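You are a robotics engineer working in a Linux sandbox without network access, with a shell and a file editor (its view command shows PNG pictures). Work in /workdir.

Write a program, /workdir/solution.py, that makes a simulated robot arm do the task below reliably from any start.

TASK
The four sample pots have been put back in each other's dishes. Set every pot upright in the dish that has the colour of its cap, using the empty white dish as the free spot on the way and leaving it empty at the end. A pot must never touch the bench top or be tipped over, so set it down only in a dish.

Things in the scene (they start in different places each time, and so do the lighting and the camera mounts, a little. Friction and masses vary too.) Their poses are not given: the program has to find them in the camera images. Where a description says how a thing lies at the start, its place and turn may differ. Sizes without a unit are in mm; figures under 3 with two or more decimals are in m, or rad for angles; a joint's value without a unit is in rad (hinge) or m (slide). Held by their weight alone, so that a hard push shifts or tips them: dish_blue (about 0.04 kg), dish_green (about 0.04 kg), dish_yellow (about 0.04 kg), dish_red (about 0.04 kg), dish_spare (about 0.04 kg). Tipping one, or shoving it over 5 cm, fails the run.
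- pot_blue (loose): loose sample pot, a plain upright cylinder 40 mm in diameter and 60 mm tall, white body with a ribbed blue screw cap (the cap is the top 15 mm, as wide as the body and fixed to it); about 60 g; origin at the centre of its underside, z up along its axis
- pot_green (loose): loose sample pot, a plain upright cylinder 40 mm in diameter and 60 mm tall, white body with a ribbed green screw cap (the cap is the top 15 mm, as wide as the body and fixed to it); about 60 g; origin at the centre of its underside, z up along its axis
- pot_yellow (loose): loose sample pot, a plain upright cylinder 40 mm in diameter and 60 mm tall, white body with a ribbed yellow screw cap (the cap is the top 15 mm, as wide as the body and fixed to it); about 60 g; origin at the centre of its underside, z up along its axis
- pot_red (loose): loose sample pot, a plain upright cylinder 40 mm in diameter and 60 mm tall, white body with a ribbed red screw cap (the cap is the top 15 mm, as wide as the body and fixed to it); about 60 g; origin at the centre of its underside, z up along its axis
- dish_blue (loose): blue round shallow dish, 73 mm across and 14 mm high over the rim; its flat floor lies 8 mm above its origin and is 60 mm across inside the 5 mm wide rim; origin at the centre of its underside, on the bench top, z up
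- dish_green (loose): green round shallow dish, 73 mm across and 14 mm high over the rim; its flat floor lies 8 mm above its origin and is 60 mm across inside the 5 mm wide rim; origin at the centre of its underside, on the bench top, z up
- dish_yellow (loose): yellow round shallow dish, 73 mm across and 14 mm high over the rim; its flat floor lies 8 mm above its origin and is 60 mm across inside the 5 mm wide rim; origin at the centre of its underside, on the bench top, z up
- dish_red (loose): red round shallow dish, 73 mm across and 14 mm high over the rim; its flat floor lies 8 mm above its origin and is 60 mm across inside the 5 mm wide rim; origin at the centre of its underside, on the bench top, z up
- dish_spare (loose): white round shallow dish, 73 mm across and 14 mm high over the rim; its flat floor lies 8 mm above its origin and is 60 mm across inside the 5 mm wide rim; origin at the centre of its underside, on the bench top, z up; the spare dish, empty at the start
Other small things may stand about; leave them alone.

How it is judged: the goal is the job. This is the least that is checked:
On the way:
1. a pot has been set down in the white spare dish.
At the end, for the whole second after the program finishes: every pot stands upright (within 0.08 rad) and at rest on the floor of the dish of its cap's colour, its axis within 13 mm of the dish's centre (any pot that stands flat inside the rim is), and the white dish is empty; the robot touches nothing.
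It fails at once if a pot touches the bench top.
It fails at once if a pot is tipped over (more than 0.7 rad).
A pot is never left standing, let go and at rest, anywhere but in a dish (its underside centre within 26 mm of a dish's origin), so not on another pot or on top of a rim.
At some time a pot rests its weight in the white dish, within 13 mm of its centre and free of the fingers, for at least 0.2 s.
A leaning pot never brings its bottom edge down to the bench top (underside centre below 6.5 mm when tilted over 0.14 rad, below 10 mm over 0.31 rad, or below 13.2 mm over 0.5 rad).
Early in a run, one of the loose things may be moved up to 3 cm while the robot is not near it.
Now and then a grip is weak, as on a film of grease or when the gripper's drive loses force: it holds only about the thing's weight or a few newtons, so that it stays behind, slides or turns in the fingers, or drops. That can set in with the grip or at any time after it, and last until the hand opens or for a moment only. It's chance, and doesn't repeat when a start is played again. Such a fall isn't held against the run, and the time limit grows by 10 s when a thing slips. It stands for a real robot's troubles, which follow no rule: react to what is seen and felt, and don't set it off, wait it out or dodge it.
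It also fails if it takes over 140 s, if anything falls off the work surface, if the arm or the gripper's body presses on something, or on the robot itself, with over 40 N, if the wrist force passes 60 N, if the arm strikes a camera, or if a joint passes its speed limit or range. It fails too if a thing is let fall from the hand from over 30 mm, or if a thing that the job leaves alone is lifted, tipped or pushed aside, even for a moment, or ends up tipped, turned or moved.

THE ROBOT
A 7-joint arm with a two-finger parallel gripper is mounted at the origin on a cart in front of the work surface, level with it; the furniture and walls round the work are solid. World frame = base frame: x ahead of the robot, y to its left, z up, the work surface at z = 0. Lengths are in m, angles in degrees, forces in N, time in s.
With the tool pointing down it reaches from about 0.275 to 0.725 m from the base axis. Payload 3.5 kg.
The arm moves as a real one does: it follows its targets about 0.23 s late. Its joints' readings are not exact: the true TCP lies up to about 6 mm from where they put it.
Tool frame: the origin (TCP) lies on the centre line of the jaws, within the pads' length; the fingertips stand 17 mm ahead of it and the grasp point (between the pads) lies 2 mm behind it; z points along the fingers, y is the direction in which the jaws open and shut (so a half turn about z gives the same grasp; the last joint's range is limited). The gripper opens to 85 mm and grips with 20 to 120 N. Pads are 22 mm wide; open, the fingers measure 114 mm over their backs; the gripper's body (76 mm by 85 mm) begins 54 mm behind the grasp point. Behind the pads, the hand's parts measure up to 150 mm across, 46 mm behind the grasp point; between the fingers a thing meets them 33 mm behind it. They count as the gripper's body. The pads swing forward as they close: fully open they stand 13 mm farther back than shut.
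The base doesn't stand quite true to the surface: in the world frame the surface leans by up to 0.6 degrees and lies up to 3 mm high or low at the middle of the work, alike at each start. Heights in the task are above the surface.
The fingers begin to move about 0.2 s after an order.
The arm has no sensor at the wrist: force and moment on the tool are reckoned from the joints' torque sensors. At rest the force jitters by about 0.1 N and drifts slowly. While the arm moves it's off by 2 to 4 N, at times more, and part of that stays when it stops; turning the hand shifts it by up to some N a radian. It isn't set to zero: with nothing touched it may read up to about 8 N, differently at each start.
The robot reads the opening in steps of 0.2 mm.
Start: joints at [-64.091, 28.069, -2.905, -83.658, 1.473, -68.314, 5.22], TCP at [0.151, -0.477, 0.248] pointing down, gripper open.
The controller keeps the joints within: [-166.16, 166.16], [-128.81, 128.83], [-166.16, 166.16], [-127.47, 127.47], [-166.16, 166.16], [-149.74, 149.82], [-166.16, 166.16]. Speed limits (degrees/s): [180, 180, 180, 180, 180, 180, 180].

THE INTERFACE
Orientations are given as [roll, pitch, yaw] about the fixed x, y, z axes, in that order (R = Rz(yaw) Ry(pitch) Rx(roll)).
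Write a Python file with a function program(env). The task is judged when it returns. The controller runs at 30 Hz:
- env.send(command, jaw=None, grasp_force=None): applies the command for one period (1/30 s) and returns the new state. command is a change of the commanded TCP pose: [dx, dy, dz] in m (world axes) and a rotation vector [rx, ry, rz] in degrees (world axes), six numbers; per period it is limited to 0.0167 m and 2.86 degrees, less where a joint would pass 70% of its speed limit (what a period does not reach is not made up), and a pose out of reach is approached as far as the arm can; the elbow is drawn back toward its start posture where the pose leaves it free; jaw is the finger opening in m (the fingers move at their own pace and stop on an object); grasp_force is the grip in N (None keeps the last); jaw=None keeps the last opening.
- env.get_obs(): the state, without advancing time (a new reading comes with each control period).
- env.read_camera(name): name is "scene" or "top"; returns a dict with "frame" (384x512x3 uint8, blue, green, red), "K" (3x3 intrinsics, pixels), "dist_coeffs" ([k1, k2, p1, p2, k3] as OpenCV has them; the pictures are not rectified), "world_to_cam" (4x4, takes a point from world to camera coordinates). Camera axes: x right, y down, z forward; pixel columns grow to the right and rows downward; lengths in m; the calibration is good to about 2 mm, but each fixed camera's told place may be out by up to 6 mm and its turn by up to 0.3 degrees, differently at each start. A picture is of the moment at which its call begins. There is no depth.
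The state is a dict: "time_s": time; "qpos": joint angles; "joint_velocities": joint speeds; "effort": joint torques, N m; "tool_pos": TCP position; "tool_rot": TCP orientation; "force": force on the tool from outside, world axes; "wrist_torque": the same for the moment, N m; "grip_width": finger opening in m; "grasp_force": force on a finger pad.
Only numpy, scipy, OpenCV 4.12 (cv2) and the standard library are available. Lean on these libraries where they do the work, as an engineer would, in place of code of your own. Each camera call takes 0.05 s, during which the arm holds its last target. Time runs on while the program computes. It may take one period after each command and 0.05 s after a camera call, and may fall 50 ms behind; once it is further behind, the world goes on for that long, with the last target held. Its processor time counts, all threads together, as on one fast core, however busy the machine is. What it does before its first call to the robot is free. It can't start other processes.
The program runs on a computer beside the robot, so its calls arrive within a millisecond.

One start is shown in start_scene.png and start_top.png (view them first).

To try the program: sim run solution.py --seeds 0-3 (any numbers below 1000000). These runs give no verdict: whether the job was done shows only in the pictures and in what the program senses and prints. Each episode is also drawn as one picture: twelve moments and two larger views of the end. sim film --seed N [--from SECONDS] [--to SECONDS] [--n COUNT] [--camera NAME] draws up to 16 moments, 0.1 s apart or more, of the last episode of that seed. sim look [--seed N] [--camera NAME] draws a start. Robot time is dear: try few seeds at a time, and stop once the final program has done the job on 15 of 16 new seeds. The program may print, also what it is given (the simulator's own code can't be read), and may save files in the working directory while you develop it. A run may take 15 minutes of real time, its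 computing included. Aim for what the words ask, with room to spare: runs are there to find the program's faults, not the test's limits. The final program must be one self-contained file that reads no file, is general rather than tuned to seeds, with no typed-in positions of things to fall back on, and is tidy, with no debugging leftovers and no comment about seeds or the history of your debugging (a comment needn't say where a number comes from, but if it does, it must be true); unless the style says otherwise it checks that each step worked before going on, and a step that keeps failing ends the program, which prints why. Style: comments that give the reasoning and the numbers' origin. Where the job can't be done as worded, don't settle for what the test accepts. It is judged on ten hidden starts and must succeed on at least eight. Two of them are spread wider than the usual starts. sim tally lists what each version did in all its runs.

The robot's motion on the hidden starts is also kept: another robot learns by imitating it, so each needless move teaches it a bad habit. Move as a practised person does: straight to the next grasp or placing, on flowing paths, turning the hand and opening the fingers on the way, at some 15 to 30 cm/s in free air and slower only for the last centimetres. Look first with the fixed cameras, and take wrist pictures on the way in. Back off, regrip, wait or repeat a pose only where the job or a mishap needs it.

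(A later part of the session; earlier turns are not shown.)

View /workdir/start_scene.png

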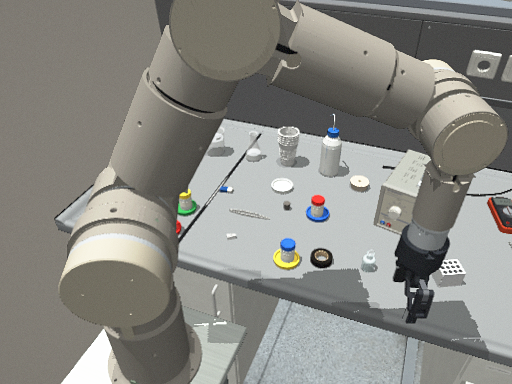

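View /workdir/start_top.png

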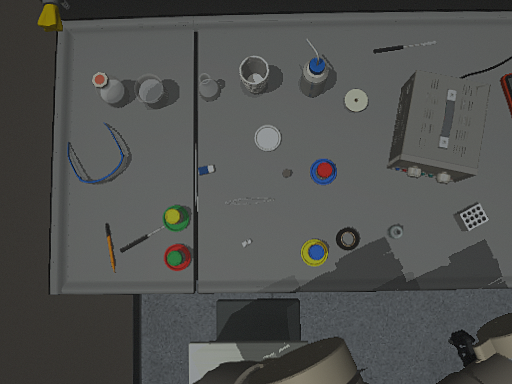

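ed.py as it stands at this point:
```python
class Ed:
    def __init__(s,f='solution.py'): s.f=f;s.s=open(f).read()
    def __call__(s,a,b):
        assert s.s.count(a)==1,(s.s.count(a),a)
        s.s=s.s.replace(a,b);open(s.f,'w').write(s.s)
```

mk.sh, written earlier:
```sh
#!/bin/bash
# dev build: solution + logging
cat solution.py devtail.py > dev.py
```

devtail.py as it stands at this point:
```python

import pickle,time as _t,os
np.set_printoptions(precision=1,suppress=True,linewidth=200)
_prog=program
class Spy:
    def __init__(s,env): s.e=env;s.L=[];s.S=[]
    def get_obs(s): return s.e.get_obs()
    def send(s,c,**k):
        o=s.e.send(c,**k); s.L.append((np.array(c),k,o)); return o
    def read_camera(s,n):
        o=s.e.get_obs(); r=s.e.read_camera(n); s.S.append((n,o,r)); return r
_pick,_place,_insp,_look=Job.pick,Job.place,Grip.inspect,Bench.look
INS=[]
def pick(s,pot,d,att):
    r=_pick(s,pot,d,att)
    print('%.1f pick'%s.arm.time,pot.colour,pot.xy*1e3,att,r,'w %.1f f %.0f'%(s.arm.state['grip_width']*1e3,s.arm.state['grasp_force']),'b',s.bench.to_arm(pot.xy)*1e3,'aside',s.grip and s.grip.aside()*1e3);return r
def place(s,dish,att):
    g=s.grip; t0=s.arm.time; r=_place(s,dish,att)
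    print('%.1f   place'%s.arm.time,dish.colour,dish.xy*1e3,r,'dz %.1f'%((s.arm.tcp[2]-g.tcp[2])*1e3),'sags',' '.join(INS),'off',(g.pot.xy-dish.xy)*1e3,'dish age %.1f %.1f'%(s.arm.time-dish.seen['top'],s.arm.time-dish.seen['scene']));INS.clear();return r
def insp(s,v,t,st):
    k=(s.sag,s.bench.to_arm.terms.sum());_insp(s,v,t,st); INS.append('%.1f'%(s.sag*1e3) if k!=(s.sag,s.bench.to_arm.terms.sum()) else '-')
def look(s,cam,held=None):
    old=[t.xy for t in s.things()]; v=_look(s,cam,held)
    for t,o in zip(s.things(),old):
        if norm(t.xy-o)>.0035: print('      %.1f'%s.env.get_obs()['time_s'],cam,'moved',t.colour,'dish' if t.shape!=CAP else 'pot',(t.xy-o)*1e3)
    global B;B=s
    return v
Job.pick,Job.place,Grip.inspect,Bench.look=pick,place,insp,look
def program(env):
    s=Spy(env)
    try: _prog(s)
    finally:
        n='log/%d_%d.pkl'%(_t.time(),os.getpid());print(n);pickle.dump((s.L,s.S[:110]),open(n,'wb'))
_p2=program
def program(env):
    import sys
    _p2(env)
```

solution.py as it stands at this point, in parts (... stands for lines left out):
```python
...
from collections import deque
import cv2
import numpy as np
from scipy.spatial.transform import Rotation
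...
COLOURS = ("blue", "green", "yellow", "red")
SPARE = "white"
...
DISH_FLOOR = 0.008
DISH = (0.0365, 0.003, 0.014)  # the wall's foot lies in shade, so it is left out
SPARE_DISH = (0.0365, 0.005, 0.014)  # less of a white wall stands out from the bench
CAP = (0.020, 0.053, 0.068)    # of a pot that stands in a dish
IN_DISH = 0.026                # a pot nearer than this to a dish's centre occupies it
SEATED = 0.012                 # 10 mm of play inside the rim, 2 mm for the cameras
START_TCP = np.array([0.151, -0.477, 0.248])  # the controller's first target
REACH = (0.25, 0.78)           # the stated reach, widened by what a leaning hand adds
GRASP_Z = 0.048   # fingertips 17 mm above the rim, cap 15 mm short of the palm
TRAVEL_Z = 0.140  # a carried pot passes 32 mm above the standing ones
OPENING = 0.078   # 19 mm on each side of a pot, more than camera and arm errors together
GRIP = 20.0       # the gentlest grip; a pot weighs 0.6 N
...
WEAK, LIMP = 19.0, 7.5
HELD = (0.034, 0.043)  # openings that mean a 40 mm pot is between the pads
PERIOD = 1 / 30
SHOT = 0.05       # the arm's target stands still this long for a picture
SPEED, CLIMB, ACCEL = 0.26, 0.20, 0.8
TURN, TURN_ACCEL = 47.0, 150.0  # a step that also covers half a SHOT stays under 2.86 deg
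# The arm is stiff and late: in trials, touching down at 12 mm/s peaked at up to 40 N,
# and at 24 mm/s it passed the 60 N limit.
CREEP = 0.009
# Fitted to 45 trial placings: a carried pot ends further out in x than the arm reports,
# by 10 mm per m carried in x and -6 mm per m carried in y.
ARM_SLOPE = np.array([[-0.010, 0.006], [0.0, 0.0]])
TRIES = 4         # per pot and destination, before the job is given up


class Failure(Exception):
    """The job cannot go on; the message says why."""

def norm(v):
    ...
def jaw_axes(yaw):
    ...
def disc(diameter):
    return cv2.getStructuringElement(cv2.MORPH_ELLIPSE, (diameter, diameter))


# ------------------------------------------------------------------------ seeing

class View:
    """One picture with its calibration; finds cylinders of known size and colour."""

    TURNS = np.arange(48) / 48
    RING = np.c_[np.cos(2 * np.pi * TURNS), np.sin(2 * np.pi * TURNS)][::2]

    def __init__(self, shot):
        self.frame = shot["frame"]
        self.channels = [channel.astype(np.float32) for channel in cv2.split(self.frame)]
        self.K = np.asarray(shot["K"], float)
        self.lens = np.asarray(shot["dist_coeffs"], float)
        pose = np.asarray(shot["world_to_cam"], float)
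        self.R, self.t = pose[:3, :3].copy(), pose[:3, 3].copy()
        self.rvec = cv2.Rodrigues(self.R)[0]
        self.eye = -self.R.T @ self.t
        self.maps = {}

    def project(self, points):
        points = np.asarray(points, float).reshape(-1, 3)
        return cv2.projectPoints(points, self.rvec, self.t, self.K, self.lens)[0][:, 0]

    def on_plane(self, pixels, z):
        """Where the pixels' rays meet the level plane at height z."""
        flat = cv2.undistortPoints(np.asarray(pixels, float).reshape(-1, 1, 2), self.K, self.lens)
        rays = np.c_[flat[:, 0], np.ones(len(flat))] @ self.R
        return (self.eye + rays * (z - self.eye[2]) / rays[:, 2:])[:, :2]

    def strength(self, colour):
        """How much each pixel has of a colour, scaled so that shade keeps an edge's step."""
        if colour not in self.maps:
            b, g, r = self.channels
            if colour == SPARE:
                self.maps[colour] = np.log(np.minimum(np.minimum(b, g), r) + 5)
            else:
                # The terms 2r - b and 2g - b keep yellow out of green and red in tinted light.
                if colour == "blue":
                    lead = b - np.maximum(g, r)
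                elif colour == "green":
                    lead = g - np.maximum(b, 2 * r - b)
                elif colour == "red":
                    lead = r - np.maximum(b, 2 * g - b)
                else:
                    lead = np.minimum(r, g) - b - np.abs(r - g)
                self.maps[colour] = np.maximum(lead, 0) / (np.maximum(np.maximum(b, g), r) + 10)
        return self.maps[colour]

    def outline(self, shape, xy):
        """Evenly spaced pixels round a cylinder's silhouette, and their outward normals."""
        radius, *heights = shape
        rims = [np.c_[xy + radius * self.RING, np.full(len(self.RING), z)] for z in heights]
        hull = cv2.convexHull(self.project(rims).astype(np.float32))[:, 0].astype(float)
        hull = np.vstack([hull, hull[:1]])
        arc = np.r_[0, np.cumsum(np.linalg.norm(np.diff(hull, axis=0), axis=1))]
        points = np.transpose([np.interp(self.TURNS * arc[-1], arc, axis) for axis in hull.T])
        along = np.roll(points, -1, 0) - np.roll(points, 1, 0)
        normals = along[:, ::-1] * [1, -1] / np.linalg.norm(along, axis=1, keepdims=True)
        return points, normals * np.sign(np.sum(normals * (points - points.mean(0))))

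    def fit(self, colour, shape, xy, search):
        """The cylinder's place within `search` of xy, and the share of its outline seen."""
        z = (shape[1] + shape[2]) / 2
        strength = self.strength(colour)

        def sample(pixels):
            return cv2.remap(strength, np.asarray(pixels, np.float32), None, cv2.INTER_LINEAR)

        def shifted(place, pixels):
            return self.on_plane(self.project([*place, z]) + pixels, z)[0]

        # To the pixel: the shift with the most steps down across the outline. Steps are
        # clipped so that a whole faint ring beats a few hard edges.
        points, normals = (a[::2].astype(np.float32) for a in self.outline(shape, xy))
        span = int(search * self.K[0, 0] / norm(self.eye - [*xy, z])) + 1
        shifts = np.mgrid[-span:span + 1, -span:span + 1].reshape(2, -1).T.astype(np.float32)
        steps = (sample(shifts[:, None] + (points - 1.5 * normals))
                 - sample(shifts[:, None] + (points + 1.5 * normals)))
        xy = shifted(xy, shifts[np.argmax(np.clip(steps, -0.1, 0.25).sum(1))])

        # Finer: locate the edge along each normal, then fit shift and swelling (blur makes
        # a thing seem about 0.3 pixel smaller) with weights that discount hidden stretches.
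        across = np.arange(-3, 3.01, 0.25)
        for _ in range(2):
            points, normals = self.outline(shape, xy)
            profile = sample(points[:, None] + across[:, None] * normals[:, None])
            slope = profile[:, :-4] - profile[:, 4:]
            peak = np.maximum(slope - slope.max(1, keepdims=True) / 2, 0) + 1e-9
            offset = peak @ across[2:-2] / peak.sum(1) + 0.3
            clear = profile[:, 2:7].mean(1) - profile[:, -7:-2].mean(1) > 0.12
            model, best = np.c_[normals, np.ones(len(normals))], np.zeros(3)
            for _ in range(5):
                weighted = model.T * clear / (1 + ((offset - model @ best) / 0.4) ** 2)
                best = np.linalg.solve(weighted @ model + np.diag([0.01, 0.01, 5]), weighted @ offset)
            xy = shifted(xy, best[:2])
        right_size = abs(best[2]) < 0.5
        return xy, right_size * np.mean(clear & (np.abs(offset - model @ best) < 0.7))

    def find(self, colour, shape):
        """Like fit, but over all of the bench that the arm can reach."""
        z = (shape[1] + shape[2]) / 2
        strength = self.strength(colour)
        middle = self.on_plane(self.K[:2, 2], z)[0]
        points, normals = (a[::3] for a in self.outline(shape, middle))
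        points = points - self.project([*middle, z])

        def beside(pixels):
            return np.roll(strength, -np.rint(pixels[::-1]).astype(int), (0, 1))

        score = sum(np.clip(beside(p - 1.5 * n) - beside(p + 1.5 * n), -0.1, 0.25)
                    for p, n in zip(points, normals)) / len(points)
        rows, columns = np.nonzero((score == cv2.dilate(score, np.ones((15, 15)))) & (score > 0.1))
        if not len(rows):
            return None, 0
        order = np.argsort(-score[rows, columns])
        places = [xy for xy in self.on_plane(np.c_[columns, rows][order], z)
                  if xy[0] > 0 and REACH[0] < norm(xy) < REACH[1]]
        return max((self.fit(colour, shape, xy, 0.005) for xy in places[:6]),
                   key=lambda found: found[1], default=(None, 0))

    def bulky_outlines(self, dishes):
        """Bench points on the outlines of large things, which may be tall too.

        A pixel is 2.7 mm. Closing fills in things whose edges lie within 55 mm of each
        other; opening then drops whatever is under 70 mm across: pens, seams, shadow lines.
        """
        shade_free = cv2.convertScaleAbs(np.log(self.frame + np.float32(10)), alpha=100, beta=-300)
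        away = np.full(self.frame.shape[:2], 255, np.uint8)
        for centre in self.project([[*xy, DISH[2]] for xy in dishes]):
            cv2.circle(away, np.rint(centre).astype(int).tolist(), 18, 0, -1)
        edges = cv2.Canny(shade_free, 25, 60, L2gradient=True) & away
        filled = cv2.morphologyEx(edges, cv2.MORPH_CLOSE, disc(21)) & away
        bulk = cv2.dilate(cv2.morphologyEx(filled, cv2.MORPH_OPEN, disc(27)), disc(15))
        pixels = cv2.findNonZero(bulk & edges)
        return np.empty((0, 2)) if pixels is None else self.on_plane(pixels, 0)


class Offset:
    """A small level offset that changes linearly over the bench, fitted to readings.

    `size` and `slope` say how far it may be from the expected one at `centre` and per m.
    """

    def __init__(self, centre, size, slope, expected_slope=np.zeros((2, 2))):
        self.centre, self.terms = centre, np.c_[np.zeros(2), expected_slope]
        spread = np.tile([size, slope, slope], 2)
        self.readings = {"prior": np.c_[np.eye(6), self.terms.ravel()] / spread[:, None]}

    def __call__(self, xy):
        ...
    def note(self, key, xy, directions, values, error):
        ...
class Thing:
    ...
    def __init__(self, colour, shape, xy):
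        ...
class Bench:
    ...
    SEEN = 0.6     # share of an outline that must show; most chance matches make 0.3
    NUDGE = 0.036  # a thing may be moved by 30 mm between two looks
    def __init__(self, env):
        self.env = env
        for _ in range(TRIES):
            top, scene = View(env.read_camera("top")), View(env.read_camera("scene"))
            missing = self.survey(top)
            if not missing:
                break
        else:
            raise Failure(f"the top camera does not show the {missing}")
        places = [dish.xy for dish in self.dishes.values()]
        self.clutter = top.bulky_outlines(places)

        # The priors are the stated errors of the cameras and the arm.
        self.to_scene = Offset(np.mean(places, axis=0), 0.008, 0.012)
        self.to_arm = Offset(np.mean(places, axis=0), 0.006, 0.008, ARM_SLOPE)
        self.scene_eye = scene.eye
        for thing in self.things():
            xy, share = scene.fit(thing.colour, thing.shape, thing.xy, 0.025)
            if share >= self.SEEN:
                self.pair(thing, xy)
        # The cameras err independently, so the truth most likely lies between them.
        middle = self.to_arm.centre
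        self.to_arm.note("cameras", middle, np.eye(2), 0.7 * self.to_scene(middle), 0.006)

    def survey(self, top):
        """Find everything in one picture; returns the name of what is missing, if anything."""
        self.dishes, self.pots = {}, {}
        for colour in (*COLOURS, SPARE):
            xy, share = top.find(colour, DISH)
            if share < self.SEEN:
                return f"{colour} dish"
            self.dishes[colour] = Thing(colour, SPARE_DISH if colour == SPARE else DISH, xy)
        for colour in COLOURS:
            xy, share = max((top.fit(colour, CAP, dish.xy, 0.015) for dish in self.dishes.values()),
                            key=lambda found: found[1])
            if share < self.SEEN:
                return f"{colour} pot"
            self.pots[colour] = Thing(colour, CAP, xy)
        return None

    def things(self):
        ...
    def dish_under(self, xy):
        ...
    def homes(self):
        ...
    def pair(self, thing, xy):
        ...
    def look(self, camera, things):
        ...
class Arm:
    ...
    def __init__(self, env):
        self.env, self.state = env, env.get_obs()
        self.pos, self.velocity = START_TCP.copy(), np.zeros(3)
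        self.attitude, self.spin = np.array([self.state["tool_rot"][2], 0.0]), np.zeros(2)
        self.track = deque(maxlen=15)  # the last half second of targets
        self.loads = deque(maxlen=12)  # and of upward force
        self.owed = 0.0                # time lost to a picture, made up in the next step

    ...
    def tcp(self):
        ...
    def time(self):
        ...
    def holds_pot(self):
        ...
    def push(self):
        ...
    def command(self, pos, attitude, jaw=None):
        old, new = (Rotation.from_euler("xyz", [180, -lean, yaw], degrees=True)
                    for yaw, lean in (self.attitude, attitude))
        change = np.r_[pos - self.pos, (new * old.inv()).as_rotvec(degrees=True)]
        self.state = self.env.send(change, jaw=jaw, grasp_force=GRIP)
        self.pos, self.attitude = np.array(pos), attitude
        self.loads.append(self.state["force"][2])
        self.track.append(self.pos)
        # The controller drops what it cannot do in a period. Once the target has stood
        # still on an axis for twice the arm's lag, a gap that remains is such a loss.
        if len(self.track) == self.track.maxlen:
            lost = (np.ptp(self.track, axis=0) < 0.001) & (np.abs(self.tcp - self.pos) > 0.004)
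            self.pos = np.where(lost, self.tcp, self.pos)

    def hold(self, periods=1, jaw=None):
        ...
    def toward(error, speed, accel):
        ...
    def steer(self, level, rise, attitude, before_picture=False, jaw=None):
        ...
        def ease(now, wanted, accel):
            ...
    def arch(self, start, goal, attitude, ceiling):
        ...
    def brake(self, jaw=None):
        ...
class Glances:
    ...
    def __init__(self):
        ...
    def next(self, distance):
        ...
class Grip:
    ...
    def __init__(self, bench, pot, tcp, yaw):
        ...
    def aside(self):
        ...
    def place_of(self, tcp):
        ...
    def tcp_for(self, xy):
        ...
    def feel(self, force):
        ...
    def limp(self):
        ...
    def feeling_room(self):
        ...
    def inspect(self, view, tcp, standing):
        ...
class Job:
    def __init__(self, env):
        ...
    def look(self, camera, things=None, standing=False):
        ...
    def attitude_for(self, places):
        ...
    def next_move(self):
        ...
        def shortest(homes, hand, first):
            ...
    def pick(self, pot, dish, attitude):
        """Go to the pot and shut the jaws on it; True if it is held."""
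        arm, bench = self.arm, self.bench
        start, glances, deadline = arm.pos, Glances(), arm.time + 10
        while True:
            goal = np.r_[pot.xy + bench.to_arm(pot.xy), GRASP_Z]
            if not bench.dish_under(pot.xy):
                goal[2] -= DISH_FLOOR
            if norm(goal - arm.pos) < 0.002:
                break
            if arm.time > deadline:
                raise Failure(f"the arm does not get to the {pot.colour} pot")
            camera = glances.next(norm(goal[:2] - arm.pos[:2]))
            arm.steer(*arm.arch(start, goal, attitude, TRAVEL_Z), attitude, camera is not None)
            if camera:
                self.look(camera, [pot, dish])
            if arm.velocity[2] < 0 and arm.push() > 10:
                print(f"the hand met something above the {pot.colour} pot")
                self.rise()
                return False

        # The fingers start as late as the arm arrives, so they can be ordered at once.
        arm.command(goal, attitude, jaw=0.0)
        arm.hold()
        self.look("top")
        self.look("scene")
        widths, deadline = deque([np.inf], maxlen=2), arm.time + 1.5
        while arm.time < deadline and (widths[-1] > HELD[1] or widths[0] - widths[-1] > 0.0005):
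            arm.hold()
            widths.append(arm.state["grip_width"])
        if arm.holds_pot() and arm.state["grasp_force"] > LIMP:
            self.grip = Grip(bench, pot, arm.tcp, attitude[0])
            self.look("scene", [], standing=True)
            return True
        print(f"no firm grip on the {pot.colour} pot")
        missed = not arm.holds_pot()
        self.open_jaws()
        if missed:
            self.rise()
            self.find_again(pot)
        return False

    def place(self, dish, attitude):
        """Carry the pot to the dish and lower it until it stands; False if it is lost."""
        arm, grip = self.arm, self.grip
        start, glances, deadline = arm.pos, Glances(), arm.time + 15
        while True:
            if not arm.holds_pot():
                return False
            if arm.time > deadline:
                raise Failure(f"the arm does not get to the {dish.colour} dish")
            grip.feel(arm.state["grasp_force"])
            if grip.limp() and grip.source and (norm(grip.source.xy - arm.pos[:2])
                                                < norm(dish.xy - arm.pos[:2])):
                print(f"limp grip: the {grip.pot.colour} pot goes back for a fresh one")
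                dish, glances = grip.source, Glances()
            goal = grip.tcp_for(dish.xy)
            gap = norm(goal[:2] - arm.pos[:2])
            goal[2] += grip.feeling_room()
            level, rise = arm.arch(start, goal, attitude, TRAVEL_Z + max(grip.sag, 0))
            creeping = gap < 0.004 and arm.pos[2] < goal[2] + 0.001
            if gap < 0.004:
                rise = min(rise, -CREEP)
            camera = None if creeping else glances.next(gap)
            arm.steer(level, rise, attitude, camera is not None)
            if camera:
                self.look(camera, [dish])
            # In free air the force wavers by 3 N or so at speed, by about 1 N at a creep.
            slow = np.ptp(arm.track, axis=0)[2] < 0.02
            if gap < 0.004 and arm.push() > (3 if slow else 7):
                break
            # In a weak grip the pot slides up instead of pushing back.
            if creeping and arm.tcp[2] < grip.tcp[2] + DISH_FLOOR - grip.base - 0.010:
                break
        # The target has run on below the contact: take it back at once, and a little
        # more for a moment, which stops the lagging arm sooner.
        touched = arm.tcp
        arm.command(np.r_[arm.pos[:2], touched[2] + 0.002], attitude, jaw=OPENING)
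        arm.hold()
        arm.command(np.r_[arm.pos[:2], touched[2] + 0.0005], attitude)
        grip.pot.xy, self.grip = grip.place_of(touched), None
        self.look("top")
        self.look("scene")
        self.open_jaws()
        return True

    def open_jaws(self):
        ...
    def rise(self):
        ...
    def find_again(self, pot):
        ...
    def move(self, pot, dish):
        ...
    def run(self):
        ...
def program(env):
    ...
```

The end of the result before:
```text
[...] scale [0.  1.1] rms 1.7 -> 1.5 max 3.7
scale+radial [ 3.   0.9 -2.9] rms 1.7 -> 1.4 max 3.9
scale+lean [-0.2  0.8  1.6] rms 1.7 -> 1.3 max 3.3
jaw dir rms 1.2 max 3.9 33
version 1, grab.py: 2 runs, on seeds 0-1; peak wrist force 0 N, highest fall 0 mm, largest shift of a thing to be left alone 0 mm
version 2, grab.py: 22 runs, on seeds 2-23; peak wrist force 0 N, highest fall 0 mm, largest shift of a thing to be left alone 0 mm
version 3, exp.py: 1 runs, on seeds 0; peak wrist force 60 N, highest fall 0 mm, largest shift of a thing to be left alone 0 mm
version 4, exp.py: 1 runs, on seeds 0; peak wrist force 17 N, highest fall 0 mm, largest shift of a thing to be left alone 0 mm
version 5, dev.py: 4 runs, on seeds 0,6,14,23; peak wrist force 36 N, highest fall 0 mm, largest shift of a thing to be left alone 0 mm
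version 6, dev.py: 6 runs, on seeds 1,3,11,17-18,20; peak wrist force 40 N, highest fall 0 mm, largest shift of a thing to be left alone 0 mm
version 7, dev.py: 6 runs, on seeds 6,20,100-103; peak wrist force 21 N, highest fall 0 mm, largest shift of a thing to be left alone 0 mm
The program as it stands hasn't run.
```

```bash
cd /workdir; sim film --seed 100 --from 14.2 --to 15.8 --n 9 --camera scene; python3 - <<'E'
from ed import Ed
rep=Ed()
rep('''# Fitted to 45 trial placings: a carried pot ends further out in x than the arm reports,
# by 10 mm per m carried in x and -6 mm per m carried in y.
''','''# The arm's own error (reported minus true place), as far as it was alike in trial runs: its
# mean at the middle of the work, and its change per m in x and y, fitted to 45 placings.
ARM_OFFSET = np.array([0.0, -0.005])
''')
s=rep.s;a=s.index('    `size` and `slope` say');b=s.index("        spread = np.tile")
rep(s[a:b],'''    `size` and `slope` say how far it may be from the expected one, at `centre` and per m.
    """

    def __init__(self, centre, size, slope, expected=(0, 0), expected_slope=((0, 0), (0, 0))):
        self.centre, self.terms = centre, np.column_stack([expected, expected_slope])
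''')
s=rep.s;a=s.index("        # The priors are the stated");b=s.index("    def survey")
rep(s[a:b],'''        self.scene_eye = scene.eye

        # The offsets' likely sizes follow from the stated errors of the cameras and the arm.
        middle = np.mean(places, axis=0)
        self.to_scene = Offset(middle, 0.008, 0.012)
        for thing in self.things():
            xy, share = scene.fit(thing.colour, thing.shape, thing.xy, 0.025)
            if share >= self.SEEN:
                self.pair(thing, xy)
        # The cameras err independently, so the truth most likely lies between them,
        # a little nearer to the top camera, whose steep view is the better one.
        self.to_arm = Offset(middle, 0.005, 0.008, ARM_OFFSET + 0.4 * self.to_scene(middle), ARM_SLOPE)

''')
rep('''            goal[2] += grip.feeling_room()
''','''            floor = goal[2]
            goal[2] += grip.feeling_room()
''')
rep('''            # In a weak grip the pot slides up instead of pushing back.
            if creeping and arm.tcp[2] < grip.tcp[2] + DISH_FLOOR - grip.base - 0.010:
''','''            # In a weak grip the pot slides up instead of pushing back; in trials the floor
            # was never more than 5 mm lower than expected.
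            if creeping and arm.tcp[2] < floor - 0.006:
''')
rep("jaw=jaw, grasp_force=GRIP)","jaw=jaw, grasp_force=self.squeeze)")
rep("        self.owed = 0.0                #","        self.squeeze = GRIP\n        self.owed = 0.0                #")
rep('''            if grip.limp() and''','''            if grip.doubtful:
                arm.squeeze = 3 * GRIP
            if grip.limp() and''')
rep('''        arm.command(goal, attitude, jaw=0.0)
''','''        arm.squeeze = GRIP
        arm.command(goal, attitude, jaw=0.0)
''')
d=Ed('devtail.py')
d("g=s.grip; t0=s.arm.time; r=_place(s,dish,att)","""g=s.grip; t0=s.arm.time; n0=len(s.env.L); r=_place(s,dish,att)
    f=np.array([x[2]['grasp_force'] for x in s.env.L[n0:-8]])
    if len(f) and f.min()<19:
        i=np.argmax(f<19);print('      WEAK at %.1f'%s.env.L[n0+i][2]['time_s'],f[i:i+14],f[i+14::10],'Fz',np.array([x[2]['force'][2] for x in s.env.L[-40:-3:2]]))""")
E
./mk.sh; sim run dev.py --seeds 104-107 | grep -v drawn
```

```text
picture: /workdir/pics/part_0_100.png
seed 104: ran (32.84 s, 0.23 s of it while the program computed)
  peaks (forces smoothed over 0.04 s; joint_speed as a share of its limit): {'wrist_N': 35.94, 'joint_speed': 0.32}
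  printed:
    3.4 pick yellow [ 601.2 -234.6] [5. 0.] True w 39.5 f 21 b [-0.2 -5.5] aside [0. 0.]
          3.7 top moved white dish [-20.9 -14.1]
    7.0   place white [658.7  43.2] True dz -1.0 sags 0.0 0.2 0.7 0.8 off [0.1 0.4] dish age 2.8 1.9
    9.6 pick green [ 443.9 -140.6] [5. 0.] True w 39.5 f 22 b [ 2.  -6.3] aside [-1.5 -0.1]
    12.2   place green [ 601.1 -235.5] True dz 0.2 sags 0.0 0.6 1.5 2.0 off [0.3 0.2] dish age 2.2 0.1
    15.2 pick red [411.7  78.9] [15.  0.] True w 39.5 f 21 b [ 3.  -6.5] aside [-1.9 -0.5]
          WEAK at 16.5 [15.6 14.7 14.5 14.4 14.4 14.4 14.4 14.4 14.4 14.4 14.4 14.4 14.4 14.4] [14.4 14.4 14.4 14.2 14.2 14.2] Fz [3.4 2.8 2.7 3.1 3.3 3.6 5.5 5.1 5.  5.  5.2 5.  4.9 4.9 5.2 5.4 5.6 5.3 5.5]
    19.1   place red [ 444.2 -142.8] True dz -7.9 sags 0.0 1.0 1.0 0.7 off [0.2 0.3] dish age 2.9 0.1
    22.1 pick blue [524.  236.5] [20.  0.] True w 39.5 f 21 b [ 2.1 -7. ] aside [-1.4 -0.5]
          WEAK at 24.3 [8.6 5.6 4.9 4.6 4.5 4.5 4.5 4.5 4.5 4.5 4.5 4.4 4.4 4.3] [] Fz [ 3.7  4.8  4.1  4.3  5.2  3.5  3.8  4.   4.   4.2  4.5  6.   5.9  5.7  5.8  5.7  5.4 14.4 31.3]
    25.1   place blue [414.2  80.2] True dz -5.8 sags 0.0 0.6 -0.2 -0.5 off [-0.1  0. ] dish age 2.1 0.1
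          27.1 scene moved blue pot [4.2 1. ]
    27.6 pick yellow [658.1  40.9] [20.  0.] True w 39.5 f 21 b [ 0.5 -7.4] aside [0.1 0. ]
    30.5   place yellow [529.2 235.4] True dz -3.6 sags 0.0 0.2 0.1 -0.4 off [0.2 0.5] dish age 4.7 1.4
    done: every pot is in the dish of its colour
    log/1799221055_2103.pkl
seed 105: ran (40.03 s, 0.23 s of it while the program computed)
  peaks (forces smoothed over 0.04 s; joint_speed as a share of its limit): {'wrist_N': 25.19, 'joint_speed': 0.33}
  printed:
          1.6 top moved white dish [11.2 23.3]
    3.4 pick yellow [ 480.4 -121.7] [5. 0.] True w 39.5 f 20 b [  0.9 -12. ] aside [-0.6 -0.1]
    6.3   place white [ 628.8 -223.8] True dz 1.9 sags 0.0 0.6 1.4 1.3 off [-0.   0.4] dish age 2.5 1.7
    8.7 pick green [658.4   8.1] [5. 0.] True w 39.5 f 21 b [  0.  -12.8] aside [-0.9 -0.1]
    11.7   place green [ 480.5 -122.9] True dz -1.4 sags 0.0 -0.9 -1.7 -2.0 off [-0.4  0.5] dish age 2.0 0.1
    13.9 pick yellow [ 629.5 -223.6] [5. 0.] True w 39.5 f 21 b [ -1.1 -12.7] aside [-0.8 -0.1]
    17.1   place yellow [658.1   5.8] True dz -1.6 sags 0.0 -0.3 -1.0 -1.3 off [0.1 0.4] dish age 2.6 0.1
    19.4 pick blue [478.  110.1] [15.  0.] True w 39.5 f 21 b [  1.1 -12. ] aside [-2.4 -0.7]
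    23.1   place white [ 629.1 -223.3] True dz 2.1 sags 0.0 1.5 2.5 2.7 off [0.1 0.4] dish age 2.1 1.7
    26.4 pick red [642.7 253.4] [15.  8.] True w 39.5 f 21 b [  1.1 -11.8] aside [-0.9 -0.2]
          WEAK at 26.7 [14.1 13.8 13.7 13.7 13.7 13.7 13.7 13.7 13.7 13.7 13.7 13.6 13.6 13.6] [13.6 13.6 13.7 13.7 13.7 13.7 13.7 13.3 13.3 13.3] Fz [ 0.5  0.8  1.2  1.2  3.   3.2  2.8  3.3  3.5  3.6  3.5  2.8  3.   2.6  3.1  3.   2.9 21.1 26.9]
    30.8   place red [476.5 111.4] True dz -9.6 sags 0.0 -1.6 -2.6 -3.0 off [0.6 0.5] dish age 3.3 0.1
    33.8 pick blue [ 628.3 -223.3] [15.  8.] True w 39.5 f 21 b [ -1.3 -12.4] aside [-0.8 -0.2]
          WEAK at 33.9 [ 8.5  3.1  1.8  1.5  1.5 57.7 60.2 60.2 60.2 60.2 60.2 60.2 60.2 60.2] [60.2 60.3 60.3 60.3 60.3 60.3 60.3 60.3 60.3] Fz [ 2.4  1.7  1.7  0.2  0.7  2.   2.3  3.2  3.1  2.1  2.   1.8  1.8  2.2  2.8  2.2  1.9  5.7 11.7]
    37.8   place blue [644.8 252.7] True dz -1.6 sags 0.0 -1.4 -2.0 -2.4 off [0.1 0.8] dish age 2.4 0.1
    done: every pot is in the dish of its colour
    log/1799221223_2104.pkl
seed 106: ran (38.18 s, 0.27 s of it while the program computed)
  peaks (forces smoothed over 0.04 s; joint_speed as a share of its limit): {'wrist_N': 32.28, 'joint_speed': 0.39}
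  printed:
          2.7 top moved white dish [25.3 -9. ]
    3.2 pick yellow [ 408.4 -127.8] [5. 0.] True w 39.5 f 20 b [ 4.9 -0.9] aside [-0.6 -0.1]
    7.3   place white [ 673.1 -209.6] True dz -5.4 sags 0.0 -0.9 0.8 1.3 off [0.1 0.4] dish age 3.3 2.4
    9.7 pick blue [624.2   8.9] [5. 0.] True w 39.5 f 21 b [ 3.6 -0.9] aside [-1.2 -0.1]
    12.5   place blue [ 409.9 -132. ] True dz -3.5 sags 0.0 -1.5 -2.9 -3.0 off [-3.2 -0.1] dish age 1.7 0.1
    15.1 pick yellow [ 671.7 -209. ] [5. 8.] True w 39.5 f 22 b [ 1.8 -0.7] aside [-1.1 -0.1]
    18.2   place yellow [625.2   5.7] True dz -2.3 sags 0.0 -1.2 -1.6 -2.0 off [0.6 0.4] dish age 2.5 0.1
    20.3 pick green [697.4 149.2] [10.  8.] True w 39.5 f 21 b [ 3.9 -1.6] aside [-1.3 -0.2]
    23.9   place white [ 673.1 -209.5] True dz 0.7 sags 0.0 -0.8 -0.3 0.1 off [0.5 0.3] dish age 2.0 1.6
    27.0 pick red [556.5 191.4] [15.  8.] True w 39.5 f 22 b [ 4.2 -1.1] aside [-2.4 -0.6]
    29.4   place red [700.3 149.7] True dz -0.2 sags 0.0 0.3 -0.2 0.9 off [0.7 0.4] dish age 1.7 0.1
    32.3 pick green [ 674.3 -208.5] [15.  8.] True w 39.5 f 21 b [-0.1 -0.6] aside [-1.9 -0.5]
    35.8   place green [556.1 196.5] True dz -4.7 sags 0.0 -2.2 -3.2 -3.0 off [0.8 0.5] dish age 2.2 0.1
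          36.8 scene moved green pot [ 3.6 -1.2]
    done: every pot is in the dish of its colour
    log/1799221090_2108.pkl
seed 107: ran (40.73 s, 0.23 s of it while the program computed)
  peaks (forces smoothed over 0.04 s; joint_speed as a share of its limit): {'wrist_N': 39.87, 'joint_speed': 0.32}
  printed:
    3.3 pick red [ 464.1 -115.2] [-20.   0.] True w 39.5 f 21 b [ 1.1 -3.9] aside [-0.1  0. ]
          3.6 top moved white dish [-11.8 -23.7]
    6.5   place white [ 579.7 -320.2] True dz 1.2 sags - 1.4 2.0 1.9 off [-0.2  0.4] dish age 2.5 1.7
    9.1 pick blue [626.3 -35. ] [5. 0.] True w 39.5 f 21 b [-1.4 -0.5] aside [-2.4 -0.2]
    12.1   place blue [ 462.  -112.2] True dz -1.0 sags 0.0 0.1 -0.6 -0.8 off [-0.2  0.4] dish age 2.2 0.1
    14.6 pick red [ 579.2 -322.3] [-15.   0.] True w 39.5 f 21 b [-3.8 -0.4] aside [-0.6  0.2]
    18.1   place red [625.  -34.2] True dz -1.9 sags 0.0 -0.1 -0.0 0.2 off [0.  0.3] dish age 2.7 0.1
    20.4 pick yellow [465.3  93.3] [-15.   0.] True w 39.5 f 21 b [0.3 0.9] aside [-0.2  0. ]
    24.4   place white [ 579.7 -319.9] True dz 2.3 sags 0.0 2.7 3.3 4.0 off [-0.1  0.4] dish age 2.2 1.8
    28.0 pick green [687.7 207.7] [15.  8.] True w 39.5 f 21 b [-0.9 -0.4] aside [-0.2 -0.1]
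    31.0   place green [469.1  91.7] True dz -4.6 sags 0.0 -0.2 -0.8 -0.8 off [-3.9  0.5] dish age 1.8 0.1
    34.1 pick yellow [ 578.4 -322.8] [-15.   8.] True w 39.5 f 22 b [-4.7 -0.9] aside [-0.5  0.1]
    38.4   place yellow [686.1 210.6] True dz -2.7 sags 0.0 -0.5 -0.7 -2.1 off [-0.1  0.5] dish age 2.9 0.1
          39.4 scene moved yellow pot [ 3.1 -2.9]
    done: every pot is in the dish of its colour
    log/1799221063_2106.pkl
4 run
```

View /workdir/pics/part_0_100.png

```bash
cd /workdir; python3 ev.py 4 | grep -v slope; cat > t11.py <<'E'
import pickle,glob,sys,numpy as np
np.set_printoptions(precision=1,suppress=True,linewidth=200)
def dump(k,a,b):
    f=glob.glob('log/*_%s.pkl'%k)[0];L,S=pickle.load(open(f,'rb'));print(f)
    for c,k,o in L:
        if a<o['time_s']<b: print('%.2f'%o['time_s'],c[:3]*1e3,o['tool_pos']*1e3,o['force'],'%.1f %.1f'%(o['grip_width']*1e3,o['grasp_force']))
dump(2108,6.2,7.3);dump(2106,30.2,31);dump(2103,24.1,25.1)
E
python3 t11.py
```

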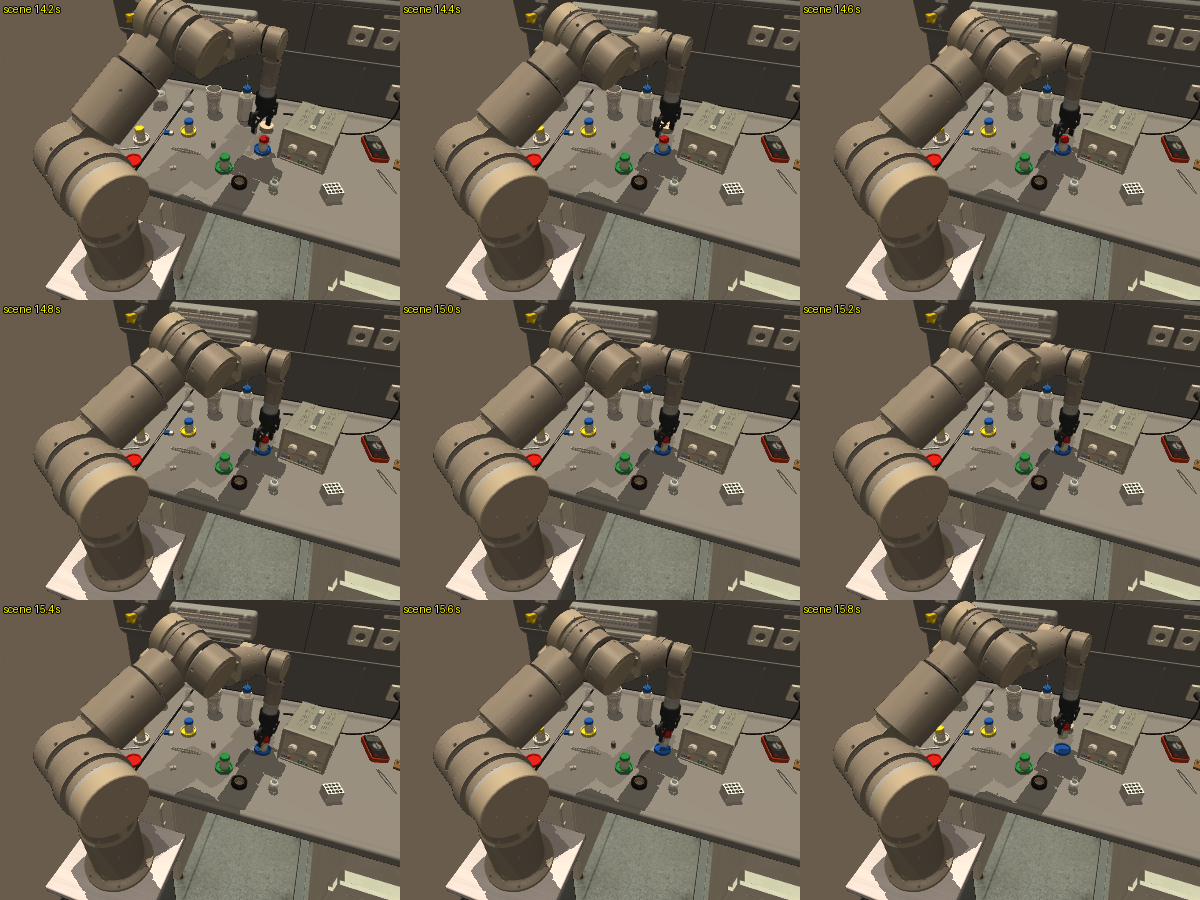

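```text
2103 y>wt[-1.  -2.3] F9 | g>gs[ 0.9 -0.1] F14 | r>rs[1.6 1.3] F0 | b>bs[3.6 1.7] F26 | None F14
      weak 16.5..18.9 z 137..39 force 14.4
      weak 24.3..24.8 z 49..43 force 4.5
2106 None F10 | b>bs[ 0.9 -0.5] F17 | r>rs[ 0.8 -2.9] F8 | y>wt[-1.6 -1.7] F11 | g>gs[-1.8 -1. ] F28 | None F7
2108 y>wt[-1.2  0.5] F2 | b>bs[-0.8  0.8] F29 | y>ys[ 3.4 -0.3] F10 | g>wt[1.  1.2] F10 | r>rs[3.3 0.7] F11 | g>gs[ 4.1 -0.1] F15
2104 None F8 | g>gs[0.7 0.4] F18 | y>ys[2.3 0.4] F9 | None F10 | r>rs[2.2 0.5] F24 | b>bs[4.9 2.7] F9
      weak 26.7..30.4 z 51..41 force 13.7
      weak 33.9..34.0 z 49..50 force 1.8
scale [3.6 2.2] rms 2.5 -> 1.7 max 3.3
scale+radial [1.8 2.  6.4] rms 2.5 -> 1.6 max 3.6
scale+lean [3.4 1.7 1.2] rms 2.5 -> 1.6 max 4.0
jaw dir rms 1.1 max 2.6 18
log/1799221090_2108.pkl
6.23 [-0.   0.  -0.3] [ 675.  -209.4   51.3] [-2.5 -3.8  4. ] 39.5 21.0
6.27 [-0.   0.  -0.3] [ 675.1 -209.4   51.1] [-2.5 -3.7  3.8] 39.5 20.9
6.30 [-0.   0.  -0.3] [ 675.2 -209.4   50.9] [-2.6 -3.6  3.7] 39.5 20.9
6.33 [-0.   0.  -0.3] [ 675.3 -209.5   50.6] [-2.6 -3.5  3.5] 39.5 20.9
6.37 [-0.   0.  -0.3] [ 675.4 -209.5   50.4] [-2.4 -3.5  3.3] 39.5 20.9
6.40 [-0.   0.  -0.3] [ 675.4 -209.5   50.1] [-2.4 -3.3  3.6] 39.5 21.0
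6.43 [-0.   0.  -0.3] [ 675.5 -209.5   49.8] [-2.7 -3.3  3.4] 39.5 21.0
6.47 [-0.   0.  -0.3] [ 675.5 -209.5   49.4] [-2.7 -3.3  3.5] 39.5 21.0
6.50 [-0.   0.  -0.3] [ 675.5 -209.5   49.1] [-2.5 -3.7  3.4] 39.5 21.0
6.53 [-0.   0.  -0.3] [ 675.5 -209.5   48.8] [-2.4 -3.3  2.9] 39.5 21.0
6.57 [-0.   0.  -0.3] [ 675.5 -209.5   48.5] [-2.4 -3.4  3.1] 39.5 21.0
6.60 [-0.   0.  -0.3] [ 675.5 -209.5   48.2] [-2.8 -3.5  3. ] 39.5 21.0
6.63 [-0.   0.  -0.3] [ 675.5 -209.5   47.9] [-2.8 -3.4  2.9] 39.5 21.0
6.67 [-0.   0.  -0.3] [ 675.5 -209.5   47.6] [-3.1 -3.5  3.1] 39.5 21.0
6.70 [-0.   0.  -0.3] [ 675.5 -209.5   47.3] [-2.9 -3.6  3.1] 39.5 21.0
6.73 [-0.   0.  -0.3] [ 675.5 -209.5   47. ] [-3.  -3.4  3.2] 39.5 21.0
6.77 [-0.   0.  -0.3] [ 675.5 -209.5   46.7] [-2.7 -2.9  3.2] 39.5 21.0
6.80 [-0.   0.  -0.3] [ 675.5 -209.5   46.4] [-2.8 -2.8  3.4] 39.5 21.0
6.83 [-0.   0.  -0.3] [ 675.5 -209.5   46.1] [-3.1 -2.5  3.6] 39.5 21.0
6.87 [-0.   0.  -0.3] [ 675.5 -209.5   45.8] [-3.1 -3.1  3.8] 39.5 21.0
6.90 [-0.   0.  -0.3] [ 675.5 -209.5   45.5] [-2.9 -3.4  3.7] 39.5 21.0
6.93 [-0.   0.  -0.3] [ 675.5 -209.5   45.2] [-2.9 -3.6  3.6] 39.5 21.0
6.97 [-0.   0.  -0.3] [ 675.5 -209.5   44.9] [-2.7 -3.3  3.6] 39.5 21.0
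7.00 [-0.   0.  -0.3] [ 675.5 -209.5   44.6] [-2.6 -3.4  3.6] 39.5 21.0
7.03 [0.  0.  4.3] [ 675.5 -209.5   44.3] [-3.  -3.5  3.9] 39.5 21.0
7.07 [0. 0. 0.] [ 675.5 -209.5   44. ] [-2.9 -3.6  3.8] 39.5 21.0
7.10 [ 0.   0.  -1.5] [ 675.5 -209.5   43.9] [-3.7 -3.3  5.3] 39.5 21.1
7.23 [0. 0. 0.] [ 675.7 -209.6   44. ] [-3.2 -4.   2.5] 43.0 0.0
7.27 [0. 0. 0.] [ 675.6 -209.6   44.1] [-3.3 -3.9  2.1] 47.8 0.0
log/1799221063_2106.pkl
30.23 [-0.3  0.  -0.3] [471.3  93.4  55.9] [2.4 5.  1.5] 39.5 20.2
30.26 [-0.1  0.  -0.3] [470.6  93.1  55. ] [2.4 4.9 1.3] 39.5 20.2
30.29 [-0.1  0.  -0.3] [469.9  93.   54.3] [2.1 4.3 1.6] 39.5 20.2
30.32 [-0.   0.  -0.3] [469.   92.9  53.7] [1.9 4.  1.3] 39.5 20.2
30.36 [-0.   0.  -0.3] [468.3  92.8  53.1] [1.7 5.  0.9] 39.5 20.2
30.39 [-0.   0.  -0.3] [467.7  92.8  52.5] [2.  4.5 1.4] 39.5 20.2
30.43 [-0.   0.  -0.3] [467.2  92.8  52. ] [2.1 4.7 1.5] 39.5 20.2
30.46 [-0.   0.  -0.3] [466.9  92.8  51.5] [1.8 5.2 1.4] 39.5 20.2
30.49 [-0.   0.  -0.3] [466.6  92.8  51. ] [1.8 4.9 1.8] 39.5 20.2
30.52 [-0.   0.  -0.3] [466.4  92.8  50.6] [1.2 4.9 1.5] 39.5 20.2
30.56 [-0.   0.  -0.3] [466.2  92.8  50.1] [0.9 4.8 1.1] 39.5 20.2
30.59 [-0.   0.  -0.3] [466.   92.8  49.7] [1.1 4.6 1.4] 39.5 20.2
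30.62 [-0.   0.  -0.3] [465.7  92.7  49.2] [1.2 4.8 1.6] 39.5 20.2
30.66 [-0.   0.  -0.3] [465.5  92.7  48.8] [1.1 4.7 2. ] 39.5 20.3
30.69 [-0.   0.  -0.3] [465.7  92.7  48.7] [-0.5  4.8  8.4] 39.5 20.9
30.73 [ 0.   0.  -0.2] [465.7  92.7  48.6] [-2.1  7.  21.3] 39.5 22.0
30.76 [0. 0. 0.] [465.7  92.7  48.6] [-3.6  7.4 25.5] 39.5 22.3
30.79 [ 0.   0.  -1.5] [465.7  92.7  48.6] [-4.6  7.5 29.6] 39.5 22.7
30.93 [0. 0. 0.] [465.5  92.6  47.4] [0.1 5.2 3.6] 43.0 0.0
30.96 [0. 0. 0.] [464.2  92.3  45.6] [-0.   5.4  1.2] 47.8 0.0
30.99 [0.  0.  0.9] [463.9  92.1  45. ] [0.  4.6 1.7] 52.8 0.0
log/1799221055_2103.pkl
24.13 [ 0.   0.  -0.3] [419.4  76.   51.6] [-1.6 -2.3  4. ] 39.5 20.2
24.17 [ 0.   0.  -0.3] [419.3  76.1  50.7] [-1.7 -2.4  4.1] 39.5 20.2
24.20 [ 0.   0.  -0.3] [419.2  76.2  49.9] [-1.5 -2.6  4. ] 39.5 20.3
24.23 [ 0.   0.  -0.3] [419.1  76.2  49.2] [-0.9 -2.8  4.2] 39.5 20.3
24.27 [ 0.   0.  -0.3] [418.9  76.2  48.5] [-1.  -2.8  4.2] 39.7 8.6
24.30 [ 0.   0.  -0.3] [418.8  76.3  47.9] [-0.7 -3.   4.4] 39.8 5.6
24.33 [ 0.   0.  -0.3] [418.7  76.3  47.4] [-0.4 -2.6  4.5] 39.8 4.9
24.37 [ 0.   0.  -0.3] [418.5  76.3  46.9] [-0.2 -2.5  5.8] 39.8 4.6
24.40 [ 0.   0.  -0.3] [418.5  76.1  46.4] [-0.2 -1.9  6. ] 39.8 4.5
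24.43 [ 0.   0.  -0.3] [418.5  75.8  46.1] [ 0.1 -1.5  6. ] 39.8 4.5
24.47 [ 0.   0.  -0.3] [418.4  75.4  45.7] [ 0.  -1.2  5.9] 39.8 4.5
24.50 [ 0.   0.  -0.3] [418.3  75.2  45.3] [ 0.2 -1.1  5.8] 39.8 4.5
24.53 [ 0.   0.  -0.3] [418.2  75.   45. ] [ 0.9 -1.   5.7] 39.8 4.5
24.57 [ 0.   0.  -0.3] [418.2  74.9  44.6] [ 1.  -1.   5.9] 39.8 4.5
24.60 [ 0.   0.  -0.3] [418.1  74.8  44.2] [ 0.7 -1.1  5.8] 39.8 4.5
24.63 [ 0.   0.  -0.3] [418.   74.7  43.9] [ 1.1 -1.3  5.8] 39.8 4.4
24.67 [ 0.   0.  -0.3] [417.9  74.7  43.5] [ 1.  -1.6  5.7] 39.8 4.4
24.70 [ 0.   0.  -0.3] [417.8  74.7  43.2] [ 1.1 -2.   5.7] 39.8 4.3
24.73 [ 0.   0.  -0.3] [417.7  74.7  42.9] [ 1.  -2.1  5.4] 39.8 4.2
24.77 [ 0.   0.  -0.3] [417.6  74.7  42.5] [ 1.  -2.   5.3] 39.8 4.1
24.80 [ 0.   0.  -0.3] [417.7  74.7  42.6] [-2.4 -2.6 14.4] 38.7 59.1
24.83 [0.  0.  0.5] [417.9  74.8  42.5] [-1.1  0.1 24.9] 38.7 60.3
24.87 [0. 0. 0.] [418.   74.8  42.5] [-3.6  0.7 31.3] 38.7 60.8
24.90 [ 0.   0.  -1.5] [418.   74.8  42.5] [-3.3  0.6 32.1] 38.7 60.8
25.03 [0. 0. 0.] [417.7  74.8  41.6] [ 1.1 -1.2  6.6] 42.2 0.0
25.07 [0. 0. 0.] [416.8  74.7  40.1] [-1.  -1.6  4.3] 47.0 0.0
```

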